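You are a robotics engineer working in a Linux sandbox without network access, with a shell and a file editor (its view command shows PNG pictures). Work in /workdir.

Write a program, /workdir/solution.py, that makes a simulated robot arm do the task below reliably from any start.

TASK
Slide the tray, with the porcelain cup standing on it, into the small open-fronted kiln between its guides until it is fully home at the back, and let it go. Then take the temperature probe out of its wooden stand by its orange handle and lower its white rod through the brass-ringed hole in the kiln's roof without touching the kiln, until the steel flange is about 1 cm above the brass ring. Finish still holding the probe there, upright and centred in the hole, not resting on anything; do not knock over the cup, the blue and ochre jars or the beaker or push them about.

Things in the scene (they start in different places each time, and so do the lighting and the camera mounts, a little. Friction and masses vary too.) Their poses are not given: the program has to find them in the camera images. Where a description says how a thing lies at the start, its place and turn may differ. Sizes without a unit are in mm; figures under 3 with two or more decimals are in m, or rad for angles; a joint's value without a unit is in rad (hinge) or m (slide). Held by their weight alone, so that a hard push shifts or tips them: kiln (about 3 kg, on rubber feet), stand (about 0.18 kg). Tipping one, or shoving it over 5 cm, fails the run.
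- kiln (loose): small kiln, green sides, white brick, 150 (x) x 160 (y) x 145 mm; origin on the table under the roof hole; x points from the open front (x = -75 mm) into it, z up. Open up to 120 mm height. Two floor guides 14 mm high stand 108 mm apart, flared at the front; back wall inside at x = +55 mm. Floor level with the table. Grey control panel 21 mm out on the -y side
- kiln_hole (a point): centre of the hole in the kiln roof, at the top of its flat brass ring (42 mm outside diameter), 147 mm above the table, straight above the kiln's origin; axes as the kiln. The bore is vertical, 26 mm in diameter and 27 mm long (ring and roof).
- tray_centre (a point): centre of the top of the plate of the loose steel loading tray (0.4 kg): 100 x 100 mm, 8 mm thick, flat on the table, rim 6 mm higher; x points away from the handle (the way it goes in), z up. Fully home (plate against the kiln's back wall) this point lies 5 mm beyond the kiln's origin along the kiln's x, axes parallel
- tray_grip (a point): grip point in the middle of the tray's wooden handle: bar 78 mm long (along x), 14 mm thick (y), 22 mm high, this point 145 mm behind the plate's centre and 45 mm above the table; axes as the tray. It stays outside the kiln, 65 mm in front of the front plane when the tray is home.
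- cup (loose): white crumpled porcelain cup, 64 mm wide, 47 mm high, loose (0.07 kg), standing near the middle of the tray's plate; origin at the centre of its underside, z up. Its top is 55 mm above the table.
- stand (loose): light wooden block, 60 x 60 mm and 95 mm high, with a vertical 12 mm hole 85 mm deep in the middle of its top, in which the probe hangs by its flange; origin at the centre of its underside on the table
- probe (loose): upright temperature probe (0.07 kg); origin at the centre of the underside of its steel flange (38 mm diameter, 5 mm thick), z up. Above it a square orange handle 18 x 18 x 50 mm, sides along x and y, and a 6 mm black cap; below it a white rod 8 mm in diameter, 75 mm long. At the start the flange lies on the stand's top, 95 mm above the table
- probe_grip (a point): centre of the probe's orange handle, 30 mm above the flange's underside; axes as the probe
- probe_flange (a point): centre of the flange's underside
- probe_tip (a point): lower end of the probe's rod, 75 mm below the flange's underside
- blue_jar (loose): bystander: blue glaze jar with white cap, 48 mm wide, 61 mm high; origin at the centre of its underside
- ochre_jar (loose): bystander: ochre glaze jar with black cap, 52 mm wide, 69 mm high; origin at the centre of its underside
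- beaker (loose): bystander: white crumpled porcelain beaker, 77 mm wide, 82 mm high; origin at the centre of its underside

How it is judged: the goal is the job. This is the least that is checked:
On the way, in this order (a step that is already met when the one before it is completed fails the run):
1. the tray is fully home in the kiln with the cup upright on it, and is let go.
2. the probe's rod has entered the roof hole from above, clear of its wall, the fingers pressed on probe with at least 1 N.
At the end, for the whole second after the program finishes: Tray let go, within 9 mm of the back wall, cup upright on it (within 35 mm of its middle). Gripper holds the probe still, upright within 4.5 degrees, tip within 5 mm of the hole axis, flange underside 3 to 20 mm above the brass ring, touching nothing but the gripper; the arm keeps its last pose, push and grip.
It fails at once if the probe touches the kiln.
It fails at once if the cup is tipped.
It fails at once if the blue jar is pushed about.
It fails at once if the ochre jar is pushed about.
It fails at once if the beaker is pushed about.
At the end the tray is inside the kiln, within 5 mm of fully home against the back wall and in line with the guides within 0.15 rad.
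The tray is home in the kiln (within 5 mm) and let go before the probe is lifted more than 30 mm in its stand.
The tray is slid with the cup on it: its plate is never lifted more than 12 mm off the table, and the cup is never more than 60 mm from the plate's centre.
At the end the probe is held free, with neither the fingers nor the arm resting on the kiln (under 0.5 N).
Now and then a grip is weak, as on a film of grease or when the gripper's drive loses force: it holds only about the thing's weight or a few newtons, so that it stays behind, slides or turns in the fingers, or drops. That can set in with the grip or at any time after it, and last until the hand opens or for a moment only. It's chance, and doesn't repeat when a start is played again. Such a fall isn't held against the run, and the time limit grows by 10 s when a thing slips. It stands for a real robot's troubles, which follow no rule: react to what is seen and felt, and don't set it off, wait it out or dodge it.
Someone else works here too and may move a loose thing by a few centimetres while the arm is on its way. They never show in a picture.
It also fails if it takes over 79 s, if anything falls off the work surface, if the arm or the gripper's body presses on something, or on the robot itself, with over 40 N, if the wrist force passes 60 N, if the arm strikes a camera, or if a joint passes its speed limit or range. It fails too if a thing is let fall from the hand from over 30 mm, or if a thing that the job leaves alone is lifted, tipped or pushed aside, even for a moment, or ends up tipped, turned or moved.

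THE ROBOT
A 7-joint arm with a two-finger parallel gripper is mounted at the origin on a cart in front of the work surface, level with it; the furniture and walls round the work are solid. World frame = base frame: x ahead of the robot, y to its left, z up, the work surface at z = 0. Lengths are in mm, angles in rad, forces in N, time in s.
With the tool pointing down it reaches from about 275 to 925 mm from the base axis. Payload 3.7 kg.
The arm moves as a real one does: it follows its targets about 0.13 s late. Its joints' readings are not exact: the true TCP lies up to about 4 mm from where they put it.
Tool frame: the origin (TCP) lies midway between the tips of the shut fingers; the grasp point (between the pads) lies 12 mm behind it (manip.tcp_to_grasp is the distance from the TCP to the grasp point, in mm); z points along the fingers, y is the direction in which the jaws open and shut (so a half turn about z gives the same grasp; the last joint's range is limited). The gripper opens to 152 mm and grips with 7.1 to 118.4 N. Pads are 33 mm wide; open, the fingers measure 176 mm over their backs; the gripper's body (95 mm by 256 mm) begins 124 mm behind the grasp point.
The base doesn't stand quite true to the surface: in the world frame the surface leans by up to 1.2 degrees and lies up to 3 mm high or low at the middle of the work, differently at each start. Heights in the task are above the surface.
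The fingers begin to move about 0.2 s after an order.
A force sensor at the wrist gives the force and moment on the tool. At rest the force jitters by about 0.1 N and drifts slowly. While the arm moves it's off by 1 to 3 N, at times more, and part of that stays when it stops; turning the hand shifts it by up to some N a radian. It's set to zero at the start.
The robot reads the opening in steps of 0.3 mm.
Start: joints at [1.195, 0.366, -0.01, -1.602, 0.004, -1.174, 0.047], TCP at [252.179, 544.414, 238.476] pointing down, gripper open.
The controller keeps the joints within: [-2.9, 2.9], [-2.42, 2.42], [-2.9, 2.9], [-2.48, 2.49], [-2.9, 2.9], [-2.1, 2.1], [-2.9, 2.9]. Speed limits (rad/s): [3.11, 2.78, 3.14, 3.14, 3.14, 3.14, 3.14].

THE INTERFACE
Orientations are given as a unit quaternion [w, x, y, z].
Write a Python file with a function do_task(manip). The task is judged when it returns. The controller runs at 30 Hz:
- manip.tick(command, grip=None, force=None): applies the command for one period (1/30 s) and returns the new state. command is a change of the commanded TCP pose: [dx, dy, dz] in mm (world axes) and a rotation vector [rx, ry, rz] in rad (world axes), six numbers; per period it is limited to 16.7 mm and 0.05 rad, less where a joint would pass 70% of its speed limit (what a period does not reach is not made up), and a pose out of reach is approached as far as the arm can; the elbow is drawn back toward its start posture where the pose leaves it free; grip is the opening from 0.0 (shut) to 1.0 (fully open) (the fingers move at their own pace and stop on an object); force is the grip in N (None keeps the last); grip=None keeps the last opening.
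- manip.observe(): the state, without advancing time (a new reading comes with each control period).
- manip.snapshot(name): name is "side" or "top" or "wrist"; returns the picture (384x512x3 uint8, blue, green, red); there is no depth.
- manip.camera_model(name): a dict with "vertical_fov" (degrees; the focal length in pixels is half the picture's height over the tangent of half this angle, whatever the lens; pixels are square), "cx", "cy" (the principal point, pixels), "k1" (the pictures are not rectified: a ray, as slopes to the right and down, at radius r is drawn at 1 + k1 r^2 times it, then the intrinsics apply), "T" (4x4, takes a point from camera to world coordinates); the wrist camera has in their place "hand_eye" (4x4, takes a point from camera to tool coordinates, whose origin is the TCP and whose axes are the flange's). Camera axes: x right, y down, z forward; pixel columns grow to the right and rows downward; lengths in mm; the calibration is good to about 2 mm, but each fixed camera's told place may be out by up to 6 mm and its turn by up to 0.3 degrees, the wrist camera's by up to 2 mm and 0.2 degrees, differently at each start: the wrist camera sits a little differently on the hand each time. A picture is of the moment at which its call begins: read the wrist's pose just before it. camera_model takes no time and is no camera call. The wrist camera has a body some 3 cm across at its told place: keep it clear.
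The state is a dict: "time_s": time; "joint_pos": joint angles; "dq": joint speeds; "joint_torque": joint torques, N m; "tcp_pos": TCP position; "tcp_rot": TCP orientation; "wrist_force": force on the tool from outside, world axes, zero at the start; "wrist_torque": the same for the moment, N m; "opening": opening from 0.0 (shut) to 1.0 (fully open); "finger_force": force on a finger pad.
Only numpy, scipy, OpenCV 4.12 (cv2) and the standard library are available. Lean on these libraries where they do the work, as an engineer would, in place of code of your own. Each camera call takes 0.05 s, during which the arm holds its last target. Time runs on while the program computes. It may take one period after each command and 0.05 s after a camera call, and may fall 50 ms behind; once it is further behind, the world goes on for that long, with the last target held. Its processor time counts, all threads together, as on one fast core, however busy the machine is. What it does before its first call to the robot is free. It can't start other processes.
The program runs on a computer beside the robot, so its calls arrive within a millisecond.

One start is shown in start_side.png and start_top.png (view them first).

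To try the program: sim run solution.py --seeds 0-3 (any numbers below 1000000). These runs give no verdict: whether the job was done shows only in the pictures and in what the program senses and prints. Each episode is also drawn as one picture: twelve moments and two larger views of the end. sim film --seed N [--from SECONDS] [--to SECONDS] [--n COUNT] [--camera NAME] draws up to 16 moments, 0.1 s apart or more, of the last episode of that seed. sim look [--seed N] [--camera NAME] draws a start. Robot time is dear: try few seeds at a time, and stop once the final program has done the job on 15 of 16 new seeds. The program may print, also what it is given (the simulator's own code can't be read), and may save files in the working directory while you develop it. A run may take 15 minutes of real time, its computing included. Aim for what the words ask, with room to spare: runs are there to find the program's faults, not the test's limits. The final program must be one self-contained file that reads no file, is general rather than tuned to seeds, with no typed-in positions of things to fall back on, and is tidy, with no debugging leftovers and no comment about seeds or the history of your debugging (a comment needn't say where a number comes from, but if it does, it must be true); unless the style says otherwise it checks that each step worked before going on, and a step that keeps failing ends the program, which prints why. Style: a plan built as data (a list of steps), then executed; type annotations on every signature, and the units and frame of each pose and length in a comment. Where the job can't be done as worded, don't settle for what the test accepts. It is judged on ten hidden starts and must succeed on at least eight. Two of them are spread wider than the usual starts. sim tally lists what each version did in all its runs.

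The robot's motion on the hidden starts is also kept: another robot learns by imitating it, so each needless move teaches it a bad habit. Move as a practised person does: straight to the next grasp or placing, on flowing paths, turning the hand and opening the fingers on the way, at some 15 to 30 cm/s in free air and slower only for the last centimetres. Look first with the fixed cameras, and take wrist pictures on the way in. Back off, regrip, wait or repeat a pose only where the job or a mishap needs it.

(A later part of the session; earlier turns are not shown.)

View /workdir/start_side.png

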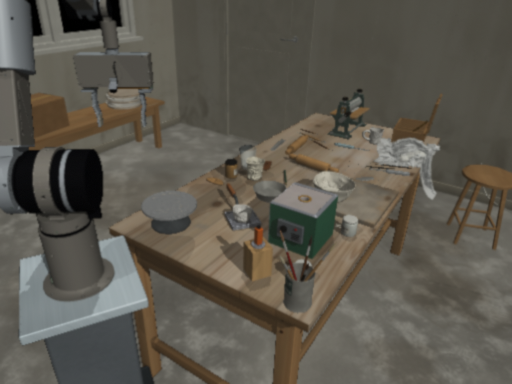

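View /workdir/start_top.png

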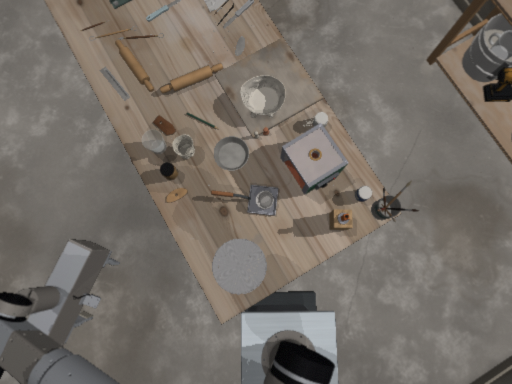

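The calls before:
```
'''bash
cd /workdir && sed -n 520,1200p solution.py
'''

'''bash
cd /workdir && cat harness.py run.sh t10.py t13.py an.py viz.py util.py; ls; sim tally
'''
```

```text
        expected = np.array([np.interp(self.time - LAGS, times, axis).mean() for axis in axes])
        self.miss = change_between(self.pose, moved(aim, expected - travel))

    def wait(self, done: Callable[[], bool], patience: float) -> bool:
        """Hold the aim until something is done or the patience (s) runs out; whether it is done."""
        end = self.time + patience
        while not done() and self.time < end:
            self.step(self.aim)
        return done()

    def halt(self) -> None:
        """Stop pushing: aim at where the TCP is."""
        self.step(moved(self.aim, np.append(self.pose[:3, 3] - self.aim[:3, 3], np.zeros(3))))

    def follow(self, route: Route, aim_for: Callable[[Place], Pose],
               look_if: Callable[[float], bool] = lambda left: False, interval: float = 0.35,
               gate: tuple[float, float] = (0, np.inf),
               bump: float = 14) -> Iterator[tuple[float, bool]]:
        """Run along a route; after each period, yield what is left (mm) and whether to look now.

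        aim_for gives the TCP's world pose for a place of the route; when its answer changes under
        way, the change is blended in. A look comes every interval (s) while look_if(mm left) holds,
        and the steps round it are longer so that the arm does not falter. gate is (mm left,
        mm sideways): the last stretch is only entered while the hand is that well in line.
        A wrist force over bump (N), once the hand is under way, is a setback.
        """
        mark, speed = 0.0, 0.0
        last, lag, rate = self.aim, np.zeros(6), np.zeros(6)
        look, next_look, begun = False, self.time, self.time
        while True:
            looked, look = look, self.time >= next_look and look_if(route.length - mark)
            next_look = self.time + interval if look else next_look
            span = PERIOD + (SHUTTER / 2 if look or looked else 0)
            lag += change_between(aim_for(route.place(mark)), last)
            allowed = max(route.speed(mark + speed * span), 15)
            if np.linalg.norm(lag[:2] - self.miss[:2]) + 40 * abs(lag[5]) > gate[1]:
                room = max(route.length - gate[0] - mark - speed * span, 0)
                allowed = min(allowed, np.sqrt(2 * ACCELERATION * room))
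            speed = float(np.clip(allowed, speed - 2 * ACCELERATION * span, speed + ACCELERATION * span))
            mark = min(mark + speed * span, route.length)
            rate -= (64 * lag + 16 * rate) * PERIOD  # critically damped at 8 rad/s
            lag += rate * PERIOD
            last = aim_for(route.place(mark))
            self.step(moved(last, lag))
            if np.linalg.norm(self.force) > bump and self.time > begun + 0.35:
                self.halt()
                raise Setback("the hand has met something on its way")
            yield route.length - mark, look
            if mark == route.length and np.linalg.norm(lag * np.repeat([1, 100], 3)) < 1:
                return
            if self.time > begun + 4 + route.length / 50:
                raise Setback("the arm does not get along its route")

    def wrist_view(self) -> tuple[View, Pose]:
        """A wrist picture, less the fingers and the hand, and the TCP's world pose when taken."""
        self.state = self.manip.observe()
        hand, model = self.pose, self.manip.camera_model("wrist")
        view = View(self.manip.snapshot("wrist"), model, hand @ np.array(model["hand_eye"]))
        view.hide(apply(hand, box((-50, 17), (-140, 140), (-115,))))
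        for side in (-1, 1):
            inner = self.gap / 2 + 3
            view.hide(apply(hand, np.vstack([
                box((-18, 18), (side * inner, side * (inner + 12)), (2,)),
                box((-22, 22), (side * inner, side * (inner + 30)), (-60, -100))])))
        return view, hand

    def fixed_view(self, name: str, shift: Array) -> View:
        """A fixed camera's picture, its told place put right by a shift (mm, world axes)."""
        model = self.manip.camera_model(name)
        return View(self.manip.snapshot(name), model, moved(np.array(model["T"]), np.append(shift, [0, 0, 0])))


# ---------------------------------------------------------------- the tray's way over the table

MOUTH = -137.0   # mm, x of the tray in the kiln's frame when it stands just before the opening
ENTERED = -55.0  # mm, the same when it is square between the guides
# The kiln's walls and flared guides on the +y side, in plan (mm, kiln frame).
KILN_PLAN = np.array([[-76, 61], [-40, 54], [55, 54], [55, 0], [76, 0], [76, 82], [-76, 82]])
# Discs [x, y, radius] (mm, tray frame) that mark the plate's edge, the handle and the fingers.
TRAY_DISCS = np.array([[x, y, 0] for x, y in product(range(-50, 51, 20), repeat=2)
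                       if 50 in (abs(x), abs(y))]
                      + [[-80, 0, 8], [-112, 0, 8], [-145, 0, 26], [-177, 0, 8]], float)


class Floor:
    """The free room on the table, in the kiln's frame."""
    CELL = 2.0                           # mm
    CORNER = np.array([-600.0, -380.0])  # mm, kiln frame
    SIZE = (351, 381)                    # cells

    def __init__(self, clutter: Array, top: View, kiln: Pose, stand: Pose) -> None:
        """clutter: a mask of the top view's pixels; kiln and stand: world poses."""
        cells = np.indices(self.SIZE).reshape(2, -1).T * self.CELL + self.CORNER
        pixels = top.project(apply(kiln, np.column_stack([cells, np.full(len(cells), 30)])))
        taken = look_up(clutter, pixels.reshape(*self.SIZE, 2), cv2.INTER_NEAREST)
        blocks = (KILN_PANEL.corners, apply(np.linalg.inv(kiln) @ stand, STAND_BLOCK.corners))
        for plan in (KILN_PLAN, KILN_PLAN * [1, -1],
                     *(cv2.convexHull(block[:, :2].astype(np.float32))[:, 0] for block in blocks)):
            cv2.fillPoly(taken, [np.round((plan - self.CORNER) / self.CELL).astype(np.int32)[:, ::-1]], 1)
        self.room = self.CELL * (cv2.distanceTransform(1 - taken, cv2.DIST_L2, 5)
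                                 - cv2.distanceTransform(taken, cv2.DIST_L2, 5))

    def best(self, ways: Array) -> int:
        """Which of several lines of tray places (kiln frame) is best for shortness and room."""
        spots = (ways[..., :1] + 1j * ways[..., 1:2]
                 + np.exp(1j * ways[..., 3:]) * (TRAY_DISCS[:, 0] + 1j * TRAY_DISCS[:, 1]))
        cells = (np.stack([spots.imag, spots.real], -1) - self.CORNER[::-1]) / self.CELL
        room = look_up(self.room, cells.reshape(len(ways), -1, 2)).reshape(spots.shape)
        crowding = np.maximum(18 - (room - TRAY_DISCS[:, 2]).min(2), 0) ** 2
        travel = np.abs(np.diff(spots, axis=1)).mean(2).sum(1)
        return int(np.argmin(travel + 3 * crowding.mean(1)))

    def entry(self) -> Array:
        """Tray places (kiln frame) through the mouth: straight, or at a slant if clutter is near."""
        x, ways = np.linspace(MOUTH, ENTERED, 28), []
        for slant, aside, straight_at in product(np.linspace(-0.3, 0.3, 13), (0, 3, 6), (-85, -70, -55)):
            left = np.clip((straight_at - x) / (straight_at - MOUTH), 0, 1)
            y = -(50 * np.sin(slant) + aside * np.sign(slant)) * left
            ways.append(np.column_stack([x, y, 0 * x, slant * left]))
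        return ways[self.best(np.array(ways))]

    def swing(self, start: Place, end: Place) -> Array:
        """A short, clear curve of tray places (kiln frame) that runs into its end head on."""
        offsets = (-120, -70, -30, 0, 30, 70, 120)  # mm
        choices = np.array([[x, y, run_in, *turning] for x, y, run_in, turning in product(
            offsets, offsets, (20, 50, 90), ((0, 0.6), (0, 0.95), (0.3, 0.95)))])

        def curves(chosen: Array, count: int) -> Array:
            t = np.linspace(0, 1, count)[None, :, None]
            lead = ((2 * start[:2] + end[:2]) / 3 + chosen[:, :2])[:, None]
            run_in = (end[:2] - chosen[:, 2:3] * [np.cos(end[3]), np.sin(end[3])])[:, None]
            xy = ((1 - t) ** 3 * start[:2] + 3 * t * (1 - t) ** 2 * lead
                  + 3 * t ** 2 * (1 - t) * run_in + t ** 3 * end[:2])
            begin, finish = chosen[:, 3, None, None], chosen[:, 4, None, None]
            to_turn = (1 + np.cos(np.pi * np.clip((t - begin) / (finish - begin), 0, 1))) / 2
            return np.concatenate([xy, 0 * to_turn, end[3] + (start[3] - end[3]) * to_turn], -1)

        return curves(choices[[self.best(curves(choices, 16))]], 120)[0]


# ---------------------------------------------------------------- the steps

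TRAY_OPEN = 36.0    # mm between the fingers round the tray's handle
PROBE_OPEN = 48.0   # mm between the fingers round the probe's handle
TRAY_FORCE = 60.0   # N of grip
PROBE_FORCE = 30.0  # N of grip
FLANGE_GAP = 11.0   # mm between the flange and the ring at the end


class Job:
    """The arm and what is known of the scene; poses are in the world unless noted."""
    tray: Pose
    kiln: Pose
    probe: Pose
    stand: Pose      # the probe's frame when it hangs in the stand, turned as the stand is
    held: Pose       # the thing in the fingers, in the tool frame
    first_top: View
    clutter: Array   # mask of first_top's pixels that show things to keep clear of
    unloaded: Array  # N, world axes: the wrist force just before the last grasp

    def __init__(self, manip: Any) -> None:
        self.arm = Arm(manip)
        self.top_shift = np.zeros(3)  # mm, world axes: makes the top camera agree with the wrist's


def look_at_scene(job: Job) -> None:
    """Find the tray, the kiln, the probe and the clutter with the fixed cameras."""
    top, side = (job.arm.fixed_view(name, np.zeros(3)) for name in ("top", "side"))
    found = {"tray": find_tray(top), "kiln": find_kiln(top, side), "probe": find_probe(top, side)}
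    for name, sighting in found.items():
        if sighting.share < 0.5:
            raise Setback(f"the {name} is not recognised in the fixed cameras' pictures")
    job.tray, job.kiln, job.probe = (sighting.pose for sighting in found.values())
    job.stand, job.first_top = job.probe, top
    top.hide(apply(job.tray, box((-60, 60), (-60, 60), (0, 14))))
    top.hide(apply(job.tray, box((-110, 0), (-12, 12), (0, 55))))
    top.hide(apply(job.kiln, box((-85, 85), (-105, 90), (0, 147))))
    top.hide(apply(job.stand, STAND_BLOCK.corners))
    job.clutter = np.bitwise_and(*table_masks(top))


def see_kiln(job: Job, view: View, leeway: Sequence[float]) -> float:
    """Update the kiln's pose if a view shows it; gives how far (mm) its mouth is from before."""
    found, mouth = track(KILN, job.kiln, view, leeway), [KILN_FRONT, 0, 0]
    if not found.good():
        return 0.0
    shift = apply(found.pose, mouth) - apply(job.kiln, mouth)
    job.kiln = found.pose
    return float(np.linalg.norm(shift[:2]))


def unwound(place: Place) -> Place:
    """A place of the hand, its yaw taken as the last joint's range has it: near its bearing."""
    bearing = np.arctan2(place[1], place[0])
    return np.append(place[:3], bearing + wrapped(place[3] - bearing))


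def reach(job: Job, goal: Callable[[], Place], see: Callable[[float], bool], hover: float,
          straddle: float, look_if: Callable[[float], bool]) -> None:
    """Bring the open hand down on a handle, looking on the way.

    goal gives the TCP's place at the grasp and see(mm left) updates it. The hand passes over at
    hover (mm above the goal) and is beside the handle for the last straddle (mm) of its way.
    """
    arm = job.arm
    start, above = unwound(place_of(arm.aim)) - unwound(goal()), np.array([0, 0, hover, 0])
    if np.linalg.norm(start[:2]) < 10 and abs(start[3]) < 0.2:
        route = Route.through([start, np.zeros(4)], [120, 120])
    elif start[2] >= hover:
        route = Route.through([start, above, np.zeros(4)], [CRUISE, 220, 110], [hover - straddle])
    else:
        route = Route.through([start, start * [1, 1, 0, 1] + above, above, np.zeros(4)],
                              [CRUISE, CRUISE, 220, 110], [0.45 * (hover - start[2]), hover - straddle])
    seen = False
    for left, look in arm.follow(route, lambda place: pose_of(goal() + place) @ DOWN, look_if, 0.28,
                                 (straddle, 8)):
        if look:
            before, seen = goal(), see(left)
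            if left < straddle and np.linalg.norm((goal() - before)[:2]) > 10:
                raise Setback("the handle has been moved")
    if not seen:
        before = goal()
        if not see(0) or np.linalg.norm((goal() - before)[:2]) > 5:
            raise Setback("the wrist camera does not see the handle between the fingers")


def close_on(job: Job, width: float, force: float, meanwhile: Callable[[], None]) -> None:
    """Shut the fingers on a handle of a width (mm) with a force (N), doing something as they go."""
    arm = job.arm
    arm.set_fingers(0, force)
    arm.wait(lambda: False, 0.09)
    meanwhile()
    job.unloaded = arm.force
    arm.wait(lambda: arm.gap < width + 4 and arm.state["finger_force"] > 2 or arm.gap < 5, 0.8)
    arm.step(arm.aim)
    if not width - 3 < arm.gap < width + 4:
        raise Setback(f"the fingers stopped {arm.gap:.0f} mm apart, not on the handle")


def let_go(job: Job, gap: float = TRAY_OPEN) -> None:
    """Open the fingers to a gap (mm) and wait until they are off what they held."""
    arm = job.arm
    arm.set_fingers(gap)
    if not arm.wait(lambda: arm.gap > 20 and arm.state["finger_force"] < 1, 1.2):
        raise Setback("the fingers do not open")


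def see_tray(job: Job, view: View, leeway: Sequence[float]) -> bool:
    """Update the tray's pose from a wrist view; whether it was seen."""
    view.hide(apply(job.kiln, box((-81, 78), (-83, 83), (118, 148))))
    found = track(TRAY, job.tray, view, leeway)
    if found.good(15):
        job.tray = found.pose
    return found.good(15)


def match_top_camera(job: Job) -> None:
    """Put the top camera right by the tray as the wrist camera sees it, and see the kiln anew."""
    top = job.arm.fixed_view("top", job.top_shift)
    if not job.top_shift.any():
        plate = refind((TRAY_PLATE,), job.tray, [top], FLAT, 20)
        if plate.share < 0.7:
            top_as_taken = copy(job.first_top)
            top_as_taken.clear = top.clear
            plate = refind(TRAY, job.tray, [top_as_taken], FLAT, 16)
        if plate.good():
            job.top_shift = job.tray[:3, 3] - plate.pose[:3, 3]
            shift = pose_of([*job.top_shift, 0])
            top.pose, job.first_top.pose = shift @ top.pose, shift @ job.first_top.pose
            shift[2, 3] = job.tray[2, 3]
            job.kiln, job.stand, job.probe = shift @ job.kiln, shift @ job.stand, shift @ job.probe
    see_kiln(job, top, FLAT)


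def take_tray(job: Job) -> None:
    """Come down on the tray's handle, with the wrist camera on the plate's side, and grip it."""
    arm = job.arm
    grip = TRAY_GRIP + [0, 0, 3 - arm.manip.tcp_to_grasp]  # mm, the TCP in the tray's frame
    near = np.linalg.norm(arm.aim[:3, 3] - apply(job.tray, grip)) < 100

    def goal() -> Place:
        return np.append(apply(job.tray, grip), place_of(job.tray)[3])

    def see(_left: float) -> bool:
        return see_tray(job, arm.wrist_view()[0], FLAT if job.top_shift.any() else RAISED)

    let_go(job)
    if near:
        see_kiln(job, arm.fixed_view("top", job.top_shift), FLAT)
        see(0)
    reach(job, goal, see, 55 if near else 130, 34, lambda left: 10 < left < 160)
    close_on(job, 14, TRAY_FORCE, lambda: match_top_camera(job))
    job.held = np.linalg.inv(level(arm.pose)) @ job.tray
    job.held = see_held_tray(job)
    if abs(apply(job.held, TRAY_GRIP)[0]) > 20:
        raise Setback("the fingers are too near the handle's end")


def level(hand: Pose) -> Pose:
    """A TCP pose in the world, set to point straight down."""
    return pose_of(place_of(hand)) @ DOWN


def tray_in_kiln(job: Job, hand: Pose) -> Place:
    """The held tray's place in the kiln's frame for a TCP pose in the world."""
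    return place_of(np.linalg.inv(job.kiln) @ level(hand) @ job.held)


def see_held_tray(job: Job) -> Pose:
    """The tray's pose in the levelled tool frame."""
    view, hand = job.arm.wrist_view()
    job.tray = level(hand) @ job.held
    if not see_tray(job, view, (20, 5, 0, 0, 0, 0.05)):
        raise Slip("the tray is no longer seen in the fingers")
    return np.linalg.inv(level(hand)) @ job.tray


def check_tray_held(job: Job) -> None:
    """Look whether the tray is still as it was gripped."""
    slip = change_between(job.held, see_held_tray(job))
    if np.linalg.norm(slip[:2]) > 7 or abs(slip[5]) > 0.06:
        raise Slip("the tray slips in the fingers")


def way_home(job: Job) -> Route:
    """The tray's route in the kiln's frame, from where it is to a little beyond home."""
    start = tray_in_kiln(job, job.arm.aim) * [1, 1, 0, 1]
    floor = Floor(job.clutter, job.first_top, job.kiln, job.stand)
    entry = floor.entry()
    depths = np.linspace(ENTERED, max(start[0], TRAY_HOME) + 14, 60)[1:]
    places = np.vstack([entry, np.outer(depths, [1, 0, 0, 0])])
    speeds = np.where(places[:, 0] > TRAY_HOME - 6, 25, np.where(np.abs(places[:, 3]) > 0.03, 60, 110))
    off = np.abs(start - entry[0])
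    if start[0] > MOUTH + 25 or (start[0] > MOUTH - 5 and off[1] < 4 and off[3] < 0.04):
        return Route(places[places[:, 0] >= start[0]], speeds[places[:, 0] >= start[0]])
    swing = floor.swing(start, entry[0])[:-1]
    return Route(np.vstack([swing, places]), np.append(np.full(len(swing), 160), speeds))


def slide_tray(job: Job) -> None:
    """Steer the tray round the clutter into the guides and push it until the back wall stops it."""
    arm, route = job.arm, way_home(job)
    height = (arm.aim @ job.held)[2, 3] - 1
    give = np.zeros(4)  # mm, kiln axes: how far the tray has yielded to the guides and the table

    def aim_for(place: Place) -> Pose:
        tray = job.kiln @ pose_of(place + give)
        tray[2, 3] = height + give[2]
        return tray @ np.linalg.inv(job.held)

    stopped, cameras = False, cycle(("top", "wrist"))
    for left, look in arm.follow(route, aim_for, lambda left: 24 < left < route.length - 10, 0.2, bump=35):
        force = (arm.force - job.unloaded) @ job.kiln[:3, :3]
        excess = force - np.clip(force, [-np.inf, -3, 0], [np.inf, 3, 7])
        give[:3] += np.clip(excess * [0, 2 if left < 150 else 0, 1.5], -10, 10) * PERIOD
        np.clip(give, -10, 10, out=give)
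        drag = 0.35 * max(force[2], 0)
        stopped = (left < 24 and -force[0] > 6.5 + drag) or np.linalg.norm(force[:2]) > 10 + drag
        if stopped:
            arm.halt()
            break
        if arm.gap < 12:
            raise Slip("the fingers have left the tray's handle")
        if look and next(cameras) == "wrist":
            check_tray_held(job)
        elif look and see_kiln(job, arm.fixed_view("top", job.top_shift), FLAT) > 6:
            raise Setback("the kiln has been moved")
    if not (stopped and left < 24):
        see_kiln(job, arm.fixed_view("top", job.top_shift), FLAT)
    see_held_tray(job)
    short = TRAY_HOME - apply(np.linalg.inv(job.kiln), job.tray[:3, 3])[0]
    print("short %.1f left %.1f" % (short, left), give)
    if stopped and short < 6:
        return
    check_tray_held(job)
    if stopped:
        here = tray_in_kiln(job, arm.aim) * [1, 1, 0, 1]
        back = Route.through([here, here - [30, 0, 0, 0]], [100, 100])
        give[1] = 0
        for _ in arm.follow(back, aim_for, bump=35):
            pass
    raise Setback(f"the tray has stopped {short:.0f} mm short of the back wall")


def take_probe(job: Job) -> None:
    """Pass over to the probe, turning the hand to the nearest pair of its handle's faces, and grip."""
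    arm = job.arm
    grip = PROBE_GRIP - 4 - arm.manip.tcp_to_grasp  # mm, z of the TCP in the probe's frame
    yaw = place_of(arm.aim)[3] + 0.2

    def goal() -> Place:
        return place_of(job.probe) + [0, 0, grip, 0]

    def see(_left: float) -> bool:
        view = arm.wrist_view()[0]
        arm.set_fingers(PROBE_OPEN)
        stand = track(STAND, job.stand, view, RAISED)
        if not stand.good(60):
            return False
        guess = stand.pose @ pose_of([0, 0, 0, place_of(job.probe)[3] - place_of(job.stand)[3]])
        probe = max((fit(PROBE, guess @ pose_of([0, 0, 0, turn]), [view], (2, 2, 0, 0, 0, 0.3), (3, 2))
                     for turn in (0, -0.5, 0.5)), key=lambda each: round(each.share, 1))
        job.stand, job.probe = stand.pose, probe.pose if probe.good(40) else guess
        return probe.good(40)

    let_go(job)
    place = place_of(job.probe)
    job.probe = pose_of([*place[:3], yaw + wrapped(place[3] - yaw, np.pi / 2)])
    reach(job, goal, see, 100, 52, lambda left: 10 < left < 190)
    # The arm is stiff and still settling: easing up keeps it from pressing the probe on its stand.
    close_on(job, 18, PROBE_FORCE, lambda: arm.step(pose_of([0, 0, 4.5, 0]) @ arm.aim))
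    view, hand = arm.wrist_view()
    found = fit(PROBE, job.probe, [view], (4, 3, 0, 0, 0.02, 0.1))
    if not found.good():
        raise Setback("the probe is not seen in the fingers")
    job.probe, job.held = found.pose, np.linalg.inv(hand) @ found.pose


def see_held_probe(job: Job) -> tuple[Pose, View]:
    """The probe's pose in the tool frame, and the view less the probe."""
    view, hand = job.arm.wrist_view()
    fits = []
    for slid in (0, -10, -20, -30, -40, 10):
        fits.append(fit(PROBE, hand @ job.held @ pose_of([0, 0, slid, 0]), [view],
                        (0.3, 0.3, 8, 0, 0.1, 0.03), pivot=PROBE_GRIP))
        if fits[-1].share > 0.7:
            break
    found = max(fits, key=lambda each: each.share)
    if found.matched < 20 or found.share < 0.5:
        raise Slip("the probe is no longer seen in the fingers")
    job.probe = found.pose
    view.hide(apply(job.probe, drum(22, (0, PROBE_TOP))))
    view.hide(apply(job.probe, drum(6, (0, -ROD_LENGTH))))
    return np.linalg.inv(hand) @ found.pose, view


def carry_probe(job: Job, goal: Callable[[], Array], look: Callable[[float], None],
                aim_within: float, bump: float) -> None:
    """Draw the probe up, carry it over and lower it until its flange is at a world point (mm).

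    goal gives that point and look(mm from it, sideways) updates it. The rod only goes down into the
    hole while the hand is in line within aim_within (mm); a force of bump (N) is a setback.
    """
    arm = job.arm
    start, end = place_of(arm.aim @ job.held), np.append(goal(), place_of(arm.aim @ job.held)[3])
    if np.linalg.norm((start - end)[:2]) < 6:
        route = Route.through([start, end], [80, 80])
    else:
        clear = job.kiln[2, 3] + HOLE_HEIGHT + ROD_LENGTH + 42
        route = Route.through([start, np.array([*start[:2], clear, start[3]]),
                               np.array([*end[:2], clear, end[3]]), end],
                              [50, CRUISE, 140, 70], [max(clear - start[2] - ROD_LENGTH - 15, 20), 32])

    def aim_for(place: Place) -> Pose:
        away = np.linalg.norm((place - start)[:2]) / (np.linalg.norm((end - start)[:2]) + 1e-9)
        share = min(2 * away, 1) if len(route.marks) and route.length > 150 else 1
        return pose_of(place + share * np.append(goal() - end[:3], 0)) @ np.linalg.inv(job.held)

    for _, due in arm.follow(route, aim_for, lambda left: 5 < left < route.length - 8, 0.25,
                             (ROD_LENGTH + 2, aim_within), bump):
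        if arm.gap < 14:
            raise Slip("the probe has dropped from the fingers")
        if due:
            look(float(np.linalg.norm((arm.pose[:3, 3] - goal())[:2])))


def insert_probe(job: Job) -> None:
    """Carry the probe to the roof hole, lower it through the ring and check how it hangs there."""
    arm, gripped = job.arm, job.held

    def look(distance: float) -> None:
        job.held, view = see_held_probe(job)
        slip = change_between(gripped, job.held)
        print("slip", slip[:3], slip[3:] * 57.3) if np.linalg.norm(slip[:3]) > 1.5 else None
        if np.linalg.norm(slip[:3]) > 6 or np.linalg.norm(slip[3:5]) > 0.09:
            raise Slip("the probe slips in the fingers")
        if distance < 160:
            see_kiln(job, view, RAISED)

    carry_probe(job, lambda: apply(job.kiln, [0, 0, HOLE_HEIGHT + FLANGE_GAP]), look, 4.5, 14)
    arm.wait(lambda: False, 0.2)
    look(0)
    probe = np.linalg.inv(job.kiln) @ job.probe
    off_axis = np.linalg.norm(apply(probe, [0, 0, -ROD_LENGTH])[:2])
    gap, lean = probe[2, 3] - HOLE_HEIGHT, np.degrees(np.arccos(min(probe[2, 2], 1)))
    report = f"tip {off_axis:.1f} mm off the axis, flange {gap:.1f} mm above the ring, lean {lean:.1f} deg"
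    if off_axis > 3 or abs(gap - FLANGE_GAP) > 3.5 or lean > 2.5:
        raise Setback(report)
    print(report)


def put_probe_back(job: Job) -> None:
    """Hang a slipping probe in its stand again, so that it can be gripped anew."""
    def look(distance: float) -> None:
        job.held, view = see_held_probe(job)
        if distance < 100:
            found = track((STAND_BLOCK,), job.stand, view, FLAT)
            job.stand = found.pose if found.good(15) else job.stand

    try:
        look(np.inf)
        carry_probe(job, lambda: apply(job.stand, [0, 0, 2]), look, 2, 10)
    except Slip as slip:
        print(f"         {slip}")
    job.probe = pose_of([*job.stand[:3, 3], place_of(job.probe)[3]])


# ---------------------------------------------------------------- the plan

@dataclass(frozen=True)
class Step:
    """One step of the plan. It checks its own result and is tried again after a setback."""
    name: str
    action: Callable[[Job], None]
    after_slip: tuple[Step, ...] = ()  # the steps to do first if the setback was a slip
    tries: int = 5


TAKE_TRAY = Step("take the tray by its handle", take_tray)
TAKE_PROBE = Step("take the probe by its handle", take_probe)
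PLAN = [
    Step("look at the scene", look_at_scene, tries=2),
    TAKE_TRAY,
    Step("slide the tray home", slide_tray, after_slip=(TAKE_TRAY,)),
    Step("let the tray go", let_go),
    TAKE_PROBE,
    Step("lower the probe into the kiln", insert_probe,
         after_slip=(Step("put the probe back", put_probe_back), TAKE_PROBE)),
]


def do_task(manip: Any) -> None:
    """Work through the plan until it is done or a step keeps failing."""
    job, to_do, setbacks = Job(manip), deque(PLAN), Counter()
    while to_do:
        step = to_do[0]
        try:
            step.action(job)
        except Setback as setback:
            print(f"{job.arm.time:5.1f} s  {step.name}: {setback}")
            setbacks[step.name] += 1
            if setbacks[step.name] >= step.tries:
                print(f"Giving up: '{step.name}' failed {step.tries} times.")
                return
            if isinstance(setback, Slip):
                to_do.extendleft(reversed(step.after_slip))
        else:
            print(f"{job.arm.time:5.1f} s  {to_do.popleft().name}: done")
```

```text


# ---- development recorder
import pickle as _pk
_REC={'ticks':[],'pics':[],'fits':[],'say':[]}
_do,_fit,_print,_View=do_task,fit,print,View.__init__
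_job=[]
_JI=Job.__init__
def _ji(self,m): _JI(self,m); _job.append(self)
Job.__init__=_ji
def print(*a):
    _REC['say'].append(' '.join(map(str,a))); _print(*a)
def _vi(self,picture,model,pose):
    _View(self,picture,model,pose); self.idx=len(_REC['pics'])-1
View.__init__=_vi
def fit(shape,guess,views,*a,**k):
    f=_fit(shape,guess,views,*a,**k)
    _REC['fits'].append(dict(shape=[n for p in shape for n,g in globals().items() if g is p],guess=guess,pose=f.pose,matched=f.matched,share=f.share,idx=views[0].idx,cam=views[0].pose,clear=np.packbits(views[0].clear)))
    return f
class _M:
    def __init__(s,m): s.m=m; s.tcp_to_grasp=m.tcp_to_grasp; s.observe=m.observe; s.camera_model=m.camera_model
    def tick(s,c,g=None,f=None):
        if 'FAULT' in globals(): c,g,f=FAULT(s,c,g,f)
        st=s.m.tick(c,g,f); a=_job[0].arm
        _REC['ticks'].append(dict(st,aim=a.aim,trim=np.zeros(6),miss=a.miss,cmd=c,grip=g)); return st
    def snapshot(s,n):
        st=s.m.observe(); p=s.m.snapshot(n); _REC['pics'].append(dict(name=n,img=p,st=st,model=s.m.camera_model(n))); return p
def do_task(manip):
    np.set_printoptions(precision=1,suppress=True)
    key=int(abs(manip.camera_model('top')['T'][0][3])*1000); _print('key',key)
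    m=_M(manip)
    try:
        _do(m)
        j=_job[0]
        if j.arm.gap<22 and hasattr(j,'held'):
            for _ in range(17): manip.snapshot('side')
            try:
                h,v=see_held_probe(j); see_kiln(j,v,RAISED); p=np.linalg.inv(j.kiln)@j.probe
                print('after hold: tip',apply(p,[0,0,-75])[:2],'gap %.1f lean %.1f'%(p[2,3]-147,np.degrees(np.arccos(p[2,2]))))
            except Setback as e: print('after hold',e)
    finally:
        m.snapshot('side'); _pk.dump(_REC,open('/workdir/data/run_%d.pkl'%key,'wb'))
#!/bin/bash
cd /workdir; [ -f p2.py ] && cat p1.py p2.py > solution.py; cat solution.py harness.py $2 > dev.py; sim run dev.py --seeds $1
from viz import *
import solution as M,sys,time
from solution import *
L=pickle.load(open('data/looks.pkl','rb'));rows=[];ST={};ims={}
class Man:
  def __init__(s,d):s.d=d
  def observe(s):return dict(time_s=0,tcp_rot=[0,1,0,0],tcp_pos=[0,0,0])
  def snapshot(s,n):return s.d[n]
  def camera_model(s,n):return s.d[n+'_m']
for s,d in L.items():
  j=Job(Man(d))
  try: look_at_scene(j)
  except Setback as e: print(s,e);continue
  top=View(d['top'],d['top_m'],d['top_m']['T'])
  sh=[fit(a,p,[top],FLAT,(2,)).share for a,p in((TRAY,j.tray),(KILN,j.kiln),(STAND,j.stand))]
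  st=place_of(np.linalg.inv(j.kiln)@j.tray);t0=time.time();fl=Floor(j.clutter,j.first_top,j.kiln,j.stand);en=fl.entry();P=fl.swing(st,en[0]);dt=time.time()-t0;cm=lambda w:ndimage.map_coordinates(fl.room,((w-fl.CORNER)/2).T,order=1)
  room=np.array([(cm(apply(pose_of(p),np.c_[TRAY_DISCS[:,:2],0*TRAY_DISCS[:,0]])[:,:2])-TRAY_DISCS[:,2]).min() for p in P])
  g=apply(j.tray,TRAY_GRIP);t,k,p=map(place_of,(j.tray,j.kiln,j.stand))
  rows.append([s,*t[[0,1]],t[3]*57.3,*k[[0,1]],k[3]*57.3,*p[:2],*sh,room[0],room.min(),room[25:].min(),np.arctan2(g[1],g[0])-t[3],st[0],st[1],st[3]*57.3,np.linalg.norm(np.diff(P[:,:2],axis=0),axis=1).sum()-np.linalg.norm(P[-1,:2]-P[0,:2]),en[0,3],dt])
  lv=top.warmth*850;sp=cv2.threshold(np.clip(lv,0,255).astype(np.uint8),0,1,cv2.THRESH_OTSU)[0];n,lab=cv2.connectedComponents(j.clutter)
  for nm,pt in(('bowl',[700,195,0]),('streak',[580,-70,0])):
    u=top.project(np.array([pt]))[0].astype(int);win=lab[u[1]-14:u[1]+14,u[0]-14:u[0]+14]
    if win.max()>0: m=lab==win.max();ST.setdefault(nm,[]).append([np.percentile(lv[m],50)-sp,np.percentile(lv[m],20)-sp])
  im=d['top'].copy();im[j.clutter>0]=im[j.clutter>0]*[1,.6,1];im=cv2.resize(im,None,fx=2.5,fy=2.5,interpolation=cv2.INTER_CUBIC)
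  for q in [*P[::24],*en[::9]]:
    T=j.kiln@pose_of(q);cv2.polylines(im,[(top.project(apply(T,[[-50,0,8],[-50,50,8],[50,50,8],[50,-50,8],[-50,-50,8],[-50,0,8],[-184,0,45]]))*2.5).astype(np.int32)],False,(0,255,0))
  cv2.circle(im,tuple((top.project(j.stand[None,:3,3])[0]*2.5).astype(int).tolist()),12,(255,0,0),2)
  im=im[250:700,380:1000].copy();cv2.putText(im,str(s),(5,20),0,.7,(0,255,255),2);ims[s]=im
A=np.array(rows);np.set_printoptions(precision=2,linewidth=220)
print('s tx ty tyaw kx ky kyaw px py shT shK shS room0 min min25 j7 relx rely relyaw detour')
print(np.percentile(A,[0,3,50,97,100],axis=0))
print(A[A[:,20]!=0][:,[0,20]].T);w=list(dict.fromkeys(A[np.argsort(-abs(A[:,20]))[:8],0].astype(int).tolist()+A[np.argsort(A[:,14])[:8],0].astype(int).tolist()+A[np.argsort(-A[:,19])[:8],0].astype(int).tolist()))[:12]
print(A[[list(A[:,0]).index(i) for i in w]].round(1));sheet([ims[i] for i in w],3)

for k,v in ST.items(): print(k,len(v),np.percentile(v,[0,10,50,90,100],axis=0).T)
from an import *
from solution import *
r=load(329306) if os.path.exists('data/run_329306.pkl') else None
if r: ticks(r,2.6,3,1)
L=pickle.load(open('data/looks.pkl','rb'));L.update({i:d for i,d in enumerate(starts())});rows=[];ims={}
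class Man:
  def __init__(s,d):s.d=d
  def observe(s):return dict(time_s=0,tcp_rot=[0,1,0,0],tcp_pos=[0,0,0])
  def snapshot(s,n):return s.d[n]
  def camera_model(s,n):return s.d[n+'_m']
for s,d in L.items():
  j=Job(Man(d))
  try: look_at_scene(j)
  except Setback as e: print(s,e);continue
  fl=Floor(j.clutter,j.first_top,j.kiln,j.stand);T=np.linalg.inv(j.kiln)@j.tray
  cm=lambda p:ndimage.map_coordinates(fl.room,((apply(T,p)[:,:2]-fl.CORNER)/2).T,order=1).min()
  rows.append([s,*[cm(box((x-16,x,x+16),(0,),(0,))) for x in(-165,-145,-125)],*[cm(box((x-16,x,x+16),(-62,62),(0,))) for x in(-30,0,30)]])
  im=d['top'].copy();im[j.clutter>0]=im[j.clutter>0]*[1,.6,1];im=cv2.resize(im,None,fx=2,fy=2,interpolation=cv2.INTER_CUBIC)[180:640,250:850].copy();cv2.putText(im,str(s),(5,20),0,.7,(0,255,255),2);ims[s]=im
A=np.array(rows);A=A[np.argsort(A[:,2])];print(A[:14].round(0));sheet([ims[int(i)] for i in A[:9,0]],3)
# wheel height from two cameras
d=starts()[0];top,side=[View(d[c],d[c+'_m'],d[c+'_m']['T']) for c in('top','side')]
for z in(60,70,80,90):
  f=fit((Part(drum(88,(z,)),-1),),pose_of([305,170,0,0]),[top],(20,20,0,0,0,0));g=fit((Part(drum(88,(z,)),-1),),f.pose,[side],(20,20,0,0,0,0),(8,4,2));print(z,f.pose[:2,3],g.pose[:2,3],g.share)
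import sys
from viz import *
import solution as M
def load(k): return pickle.load(open('data/run_%s.pkl'%k,'rb'))
def hand(st):
    T=np.eye(4);T[:3,:3]=R.from_quat(st['tcp_rot'],scalar_first=True).as_matrix();T[:3,3]=st['tcp_pos'];return T
def view(r,f):
    p=r['pics'][f['idx']];v=M.View(p['img'],p['model'],f['cam']);v.clear=np.unpackbits(f['clear']).reshape(384,512);return v
def fits(r,t0=0,t1=99):
    for i,f in enumerate(r['fits']):
        p=r['pics'][f['idx']];t=p['st']['time_s']
        if not t0<=t<=t1: continue
        h=np.linalg.inv(hand(p['st']))@f['pose']
        print(i,'%.2f'%t,p['name'][:3],'+'.join(n.split('_')[1][:3] for n in f['shape']),f['shape'][0][:4],M.place_of(f['pose'])*[1,1,1,57.3],f['matched'],'%.2f'%f['share'],'hand',h[:3,3].round(1),'yaw %.1f pitch %.1f'%(np.degrees(np.arcsin(h[1,0])),np.degrees(np.arcsin(h[0,2]))))
def ticks(r,t0=0,t1=99,n=2):
    T=r['ticks']
    for i in range(1,len(T),n):
        s=T[i]
        if t0<=s['time_s']<=t1: print('%.2f'%s['time_s'],s['tcp_pos'].round(1),'v%4.0f'%(np.linalg.norm(s['tcp_pos']-T[i-1]['tcp_pos'])/(s['time_s']-T[i-1]['time_s'])),'miss',s['miss'][:3].round(1),'trim',s['trim'][:3].round(1),'F',s['wrist_force'].round(1),'gap %.1f ff %.1f'%(s['opening']*152,s['finger_force']))
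def plot(r,name='m2.png'):
    T=r['ticks'];t=np.array([s['time_s'] for s in T]);P=np.array([s['tcp_pos'] for s in T])
    v=np.r_[0,np.linalg.norm(np.diff(P,axis=0),axis=1)/np.diff(t)]
    rows=[('speed',v[:,None],0,350),('miss',np.array([s['miss'][:3] for s in T]),-8,8),('F',np.array([s['wrist_force'] for s in T]),-16,16),('z,gap,ff',np.array([[s['tcp_pos'][2],s['opening']*152,s['finger_force']] for s in T]),0,320)]
    im=np.full((250*len(rows),1900,3),255,np.uint8);k=1880/t[-1]
    for j,(n,a,lo,hi) in enumerate(rows):
        cv2.putText(im,'%s %g..%g'%(n,lo,hi),(5,j*250+15),0,.5,(0,0,0))
        for q in range(5): cv2.line(im,(0,j*250+5+q*60),(1900,j*250+5+q*60),(200,200,200))
        for c,col in zip(a.T,[(0,0,255),(0,160,0),(255,0,0)]): cv2.polylines(im,[np.c_[t*k,j*250+245-np.clip((c-lo)/(hi-lo),0,1)*240].astype(np.int32)],False,col)
    for s in range(int(t[-1])+1): cv2.line(im,(int(s*k),0),(int(s*k),1000),(220,220,220));cv2.putText(im,str(s),(int(s*k),998),0,.5,(0,0,0))
    for p in r['pics']: cv2.circle(im,(int(p['st']['time_s']*k),245),3,(0,0,0),-1)
    cv2.imwrite(name,im)
def pics(r,ids,crop=300,n=4,name='m.png'):
    sheet([overlay(M,view(r,r['fits'][i]),[([getattr(M,x) for x in r['fits'][i]['shape']],r['fits'][i]['pose'])],480/crop,crop) for i in ids],n,name)
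def summary(k):
    r=load(k);T=r['ticks'];F=np.array([s['wrist_force'] for s in T]);n=np.linalg.norm(F,axis=1);t=np.array([s['time_s'] for s in T])
    gap=np.array([s['opening']*152 for s in T]);ff=np.array([s['finger_force'] for s in T]);z=np.array([s['tcp_pos'][2] for s in T])
    tr=(gap<16)&(ff>0)&(z<80);pr=(gap<22)&(ff>0)&(z>80);o=''
    for nm,m in(('tray',tr),('probe',pr)):
        if m.any(): i=np.where(m)[0][n[m].argmax()];o+=' %s maxF %s @%.1f minff %.0f'%(nm,F[i].round(0),t[i],ff[m][1:-1].min())
    if tr.any(): o+=' trayz %.1f..%.1f'%(z[tr].min()-z[tr][0],z[tr].max()-z[tr][0])
    K=[f for f in r['fits'] if f['shape'][:1]==['KILN_RING'] and r['pics'][f['idx']]['name']=='top' and f['share']>.6][-1];W=[f for f in r['fits'] if f['shape'][:1]==['KILN_RING'] and r['pics'][f['idx']]['name']=='wrist' and f['share']>.6]
    if W: o+=' kiln top->wrist %s'%(M.place_of(np.linalg.inv(K['pose'])@W[-1]['pose'])*[1,1,1,57.3]).round(1)
    print(k,o,'j7max %.2f'%max(abs(s['joint_pos'][6]) for s in T))
from util import *
def overlay(M,view,items,scale=4,crop=None,pad=20):
    ls=[M.outline(s,p,view) for s,p in items]
    allp=np.vstack([l.pixels for l in ls]); c=np.clip(allp,0,[511,383]); c=(c.min(0)+c.max(0))/2
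    w=crop or 120; x0,y0=int(c[0]-w/2),int(c[1]-w/2)
    im=cv2.warpAffine(np.clip(view.bgr*(0.6+0.4*view.clear[...,None])*1.2,0,255).astype(np.uint8),np.array([[scale,0,-x0*scale],[0,scale,-y0*scale]],float),(int(w*scale),int(w*scale)),flags=cv2.INTER_CUBIC)
    for l in ls:
        for p,ok in zip(l.pixels,view.shows(l.pixels)):
            cv2.circle(im,tuple(np.round((p-[x0,y0])*scale).astype(int).tolist()),1,(0,255,0) if ok else (0,0,255),-1)
    return im
def sheet(ims,n,name='m.png'):
    h,w=ims[0].shape[:2]; ims=[cv2.resize(i,(w,h)) for i in ims]
    while len(ims)%n: ims.append(ims[0]*0)
    cv2.imwrite(name,np.vstack([np.hstack(ims[i:i+n]) for i in range(0,len(ims),n)]))
import numpy as np, cv2, pickle, glob, os
from scipy.spatial.transform import Rotation as R
np.set_printoptions(precision=2,suppress=True,linewidth=160)
def starts(): return [pickle.load(open(f,'rb')) for f in sorted(glob.glob('data/start_*.pkl'),key=os.path.getmtime)]
def proj(m,T,P):
    f=192/np.tan(np.radians(m['vertical_fov'])/2)
    q=(np.asarray(P,float)-T[:3,3])@T[:3,:3]; s=q[...,:2]/q[...,2:]
    s=s*(1+m['k1']*(s**2).sum(-1,keepdims=True)); return s*f+[m['cx'],m['cy']]
def ortho(img,m,T,z,x0,x1,y0,y1,res):
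    X,Y=np.meshgrid(np.arange(x1,x0,-res),np.arange(y1,y0,-res),indexing='ij')
    uv=proj(m,T,np.stack([X,Y,np.full_like(X,z,float)],-1)).astype(np.float32)
    return cv2.remap(img,uv[...,0],uv[...,1],cv2.INTER_CUBIC)
def wristT(m,st):
    T=np.eye(4);q=st['tcp_rot'];T[:3,:3]=R.from_quat(q,scalar_first=True).as_matrix();T[:3,3]=st['tcp_pos'];return T@np.array(m['hand_eye'])
an.py
data
dev.py
dump.py
ed.py
harness.py
looks
m.png
m2.png
m3.png
pics
reg.py
run.sh
solution.py
start_side.png
start_top.png
survey.py
t1.py
t10.py
t11.py
t12.py
t13.py
t2.py
t3.py
t4.py
t5.py
t6.py
t7.py
t8.py
t9.py
util.py
viz.py
version 1, dump.py: 12 runs, on seeds 0-11; peak wrist force 0 N, highest fall 0 mm, largest shift of a thing to be left alone 0 mm
version 2, survey.py: 1 runs, on seeds 0; peak wrist force 6 N, highest fall 0 mm, largest shift of a thing to be left alone 0 mm
version 3, dev.py: 1 runs, on seeds 0; peak wrist force 21 N, highest fall 0 mm, largest shift of a thing to be left alone 0 mm
version 4, dev.py: 6 runs, on seeds 1-6; peak wrist force 20 N, highest fall 0 mm, largest shift of a thing to be left alone 0 mm
version 5, dev.py: 6 runs, on seeds 2-7; peak wrist force 30 N, highest fall 0 mm, largest shift of a thing to be left alone 0 mm
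version 6, dev.py: 2 runs, on seeds 2,4; peak wrist force 38 N, highest fall 0 mm, largest shift of a thing to be left alone 0 mm
version 7, dev.py: 8 runs, on seeds 4,8-14; peak wrist force 24 N, highest fall 0 mm, largest shift of a thing to be left alone 0 mm
version 8, dev.py: 3 runs, on seeds 139,172,199; peak wrist force 24 N, highest fall 0 mm, largest shift of a thing to be left alone 0 mm
version 9, dev.py: 3 runs, on seeds 107,139,172; peak wrist force 111 N, highest fall 0 mm, largest shift of a thing to be left alone 0 mm
The program as it stands hasn't run.
```

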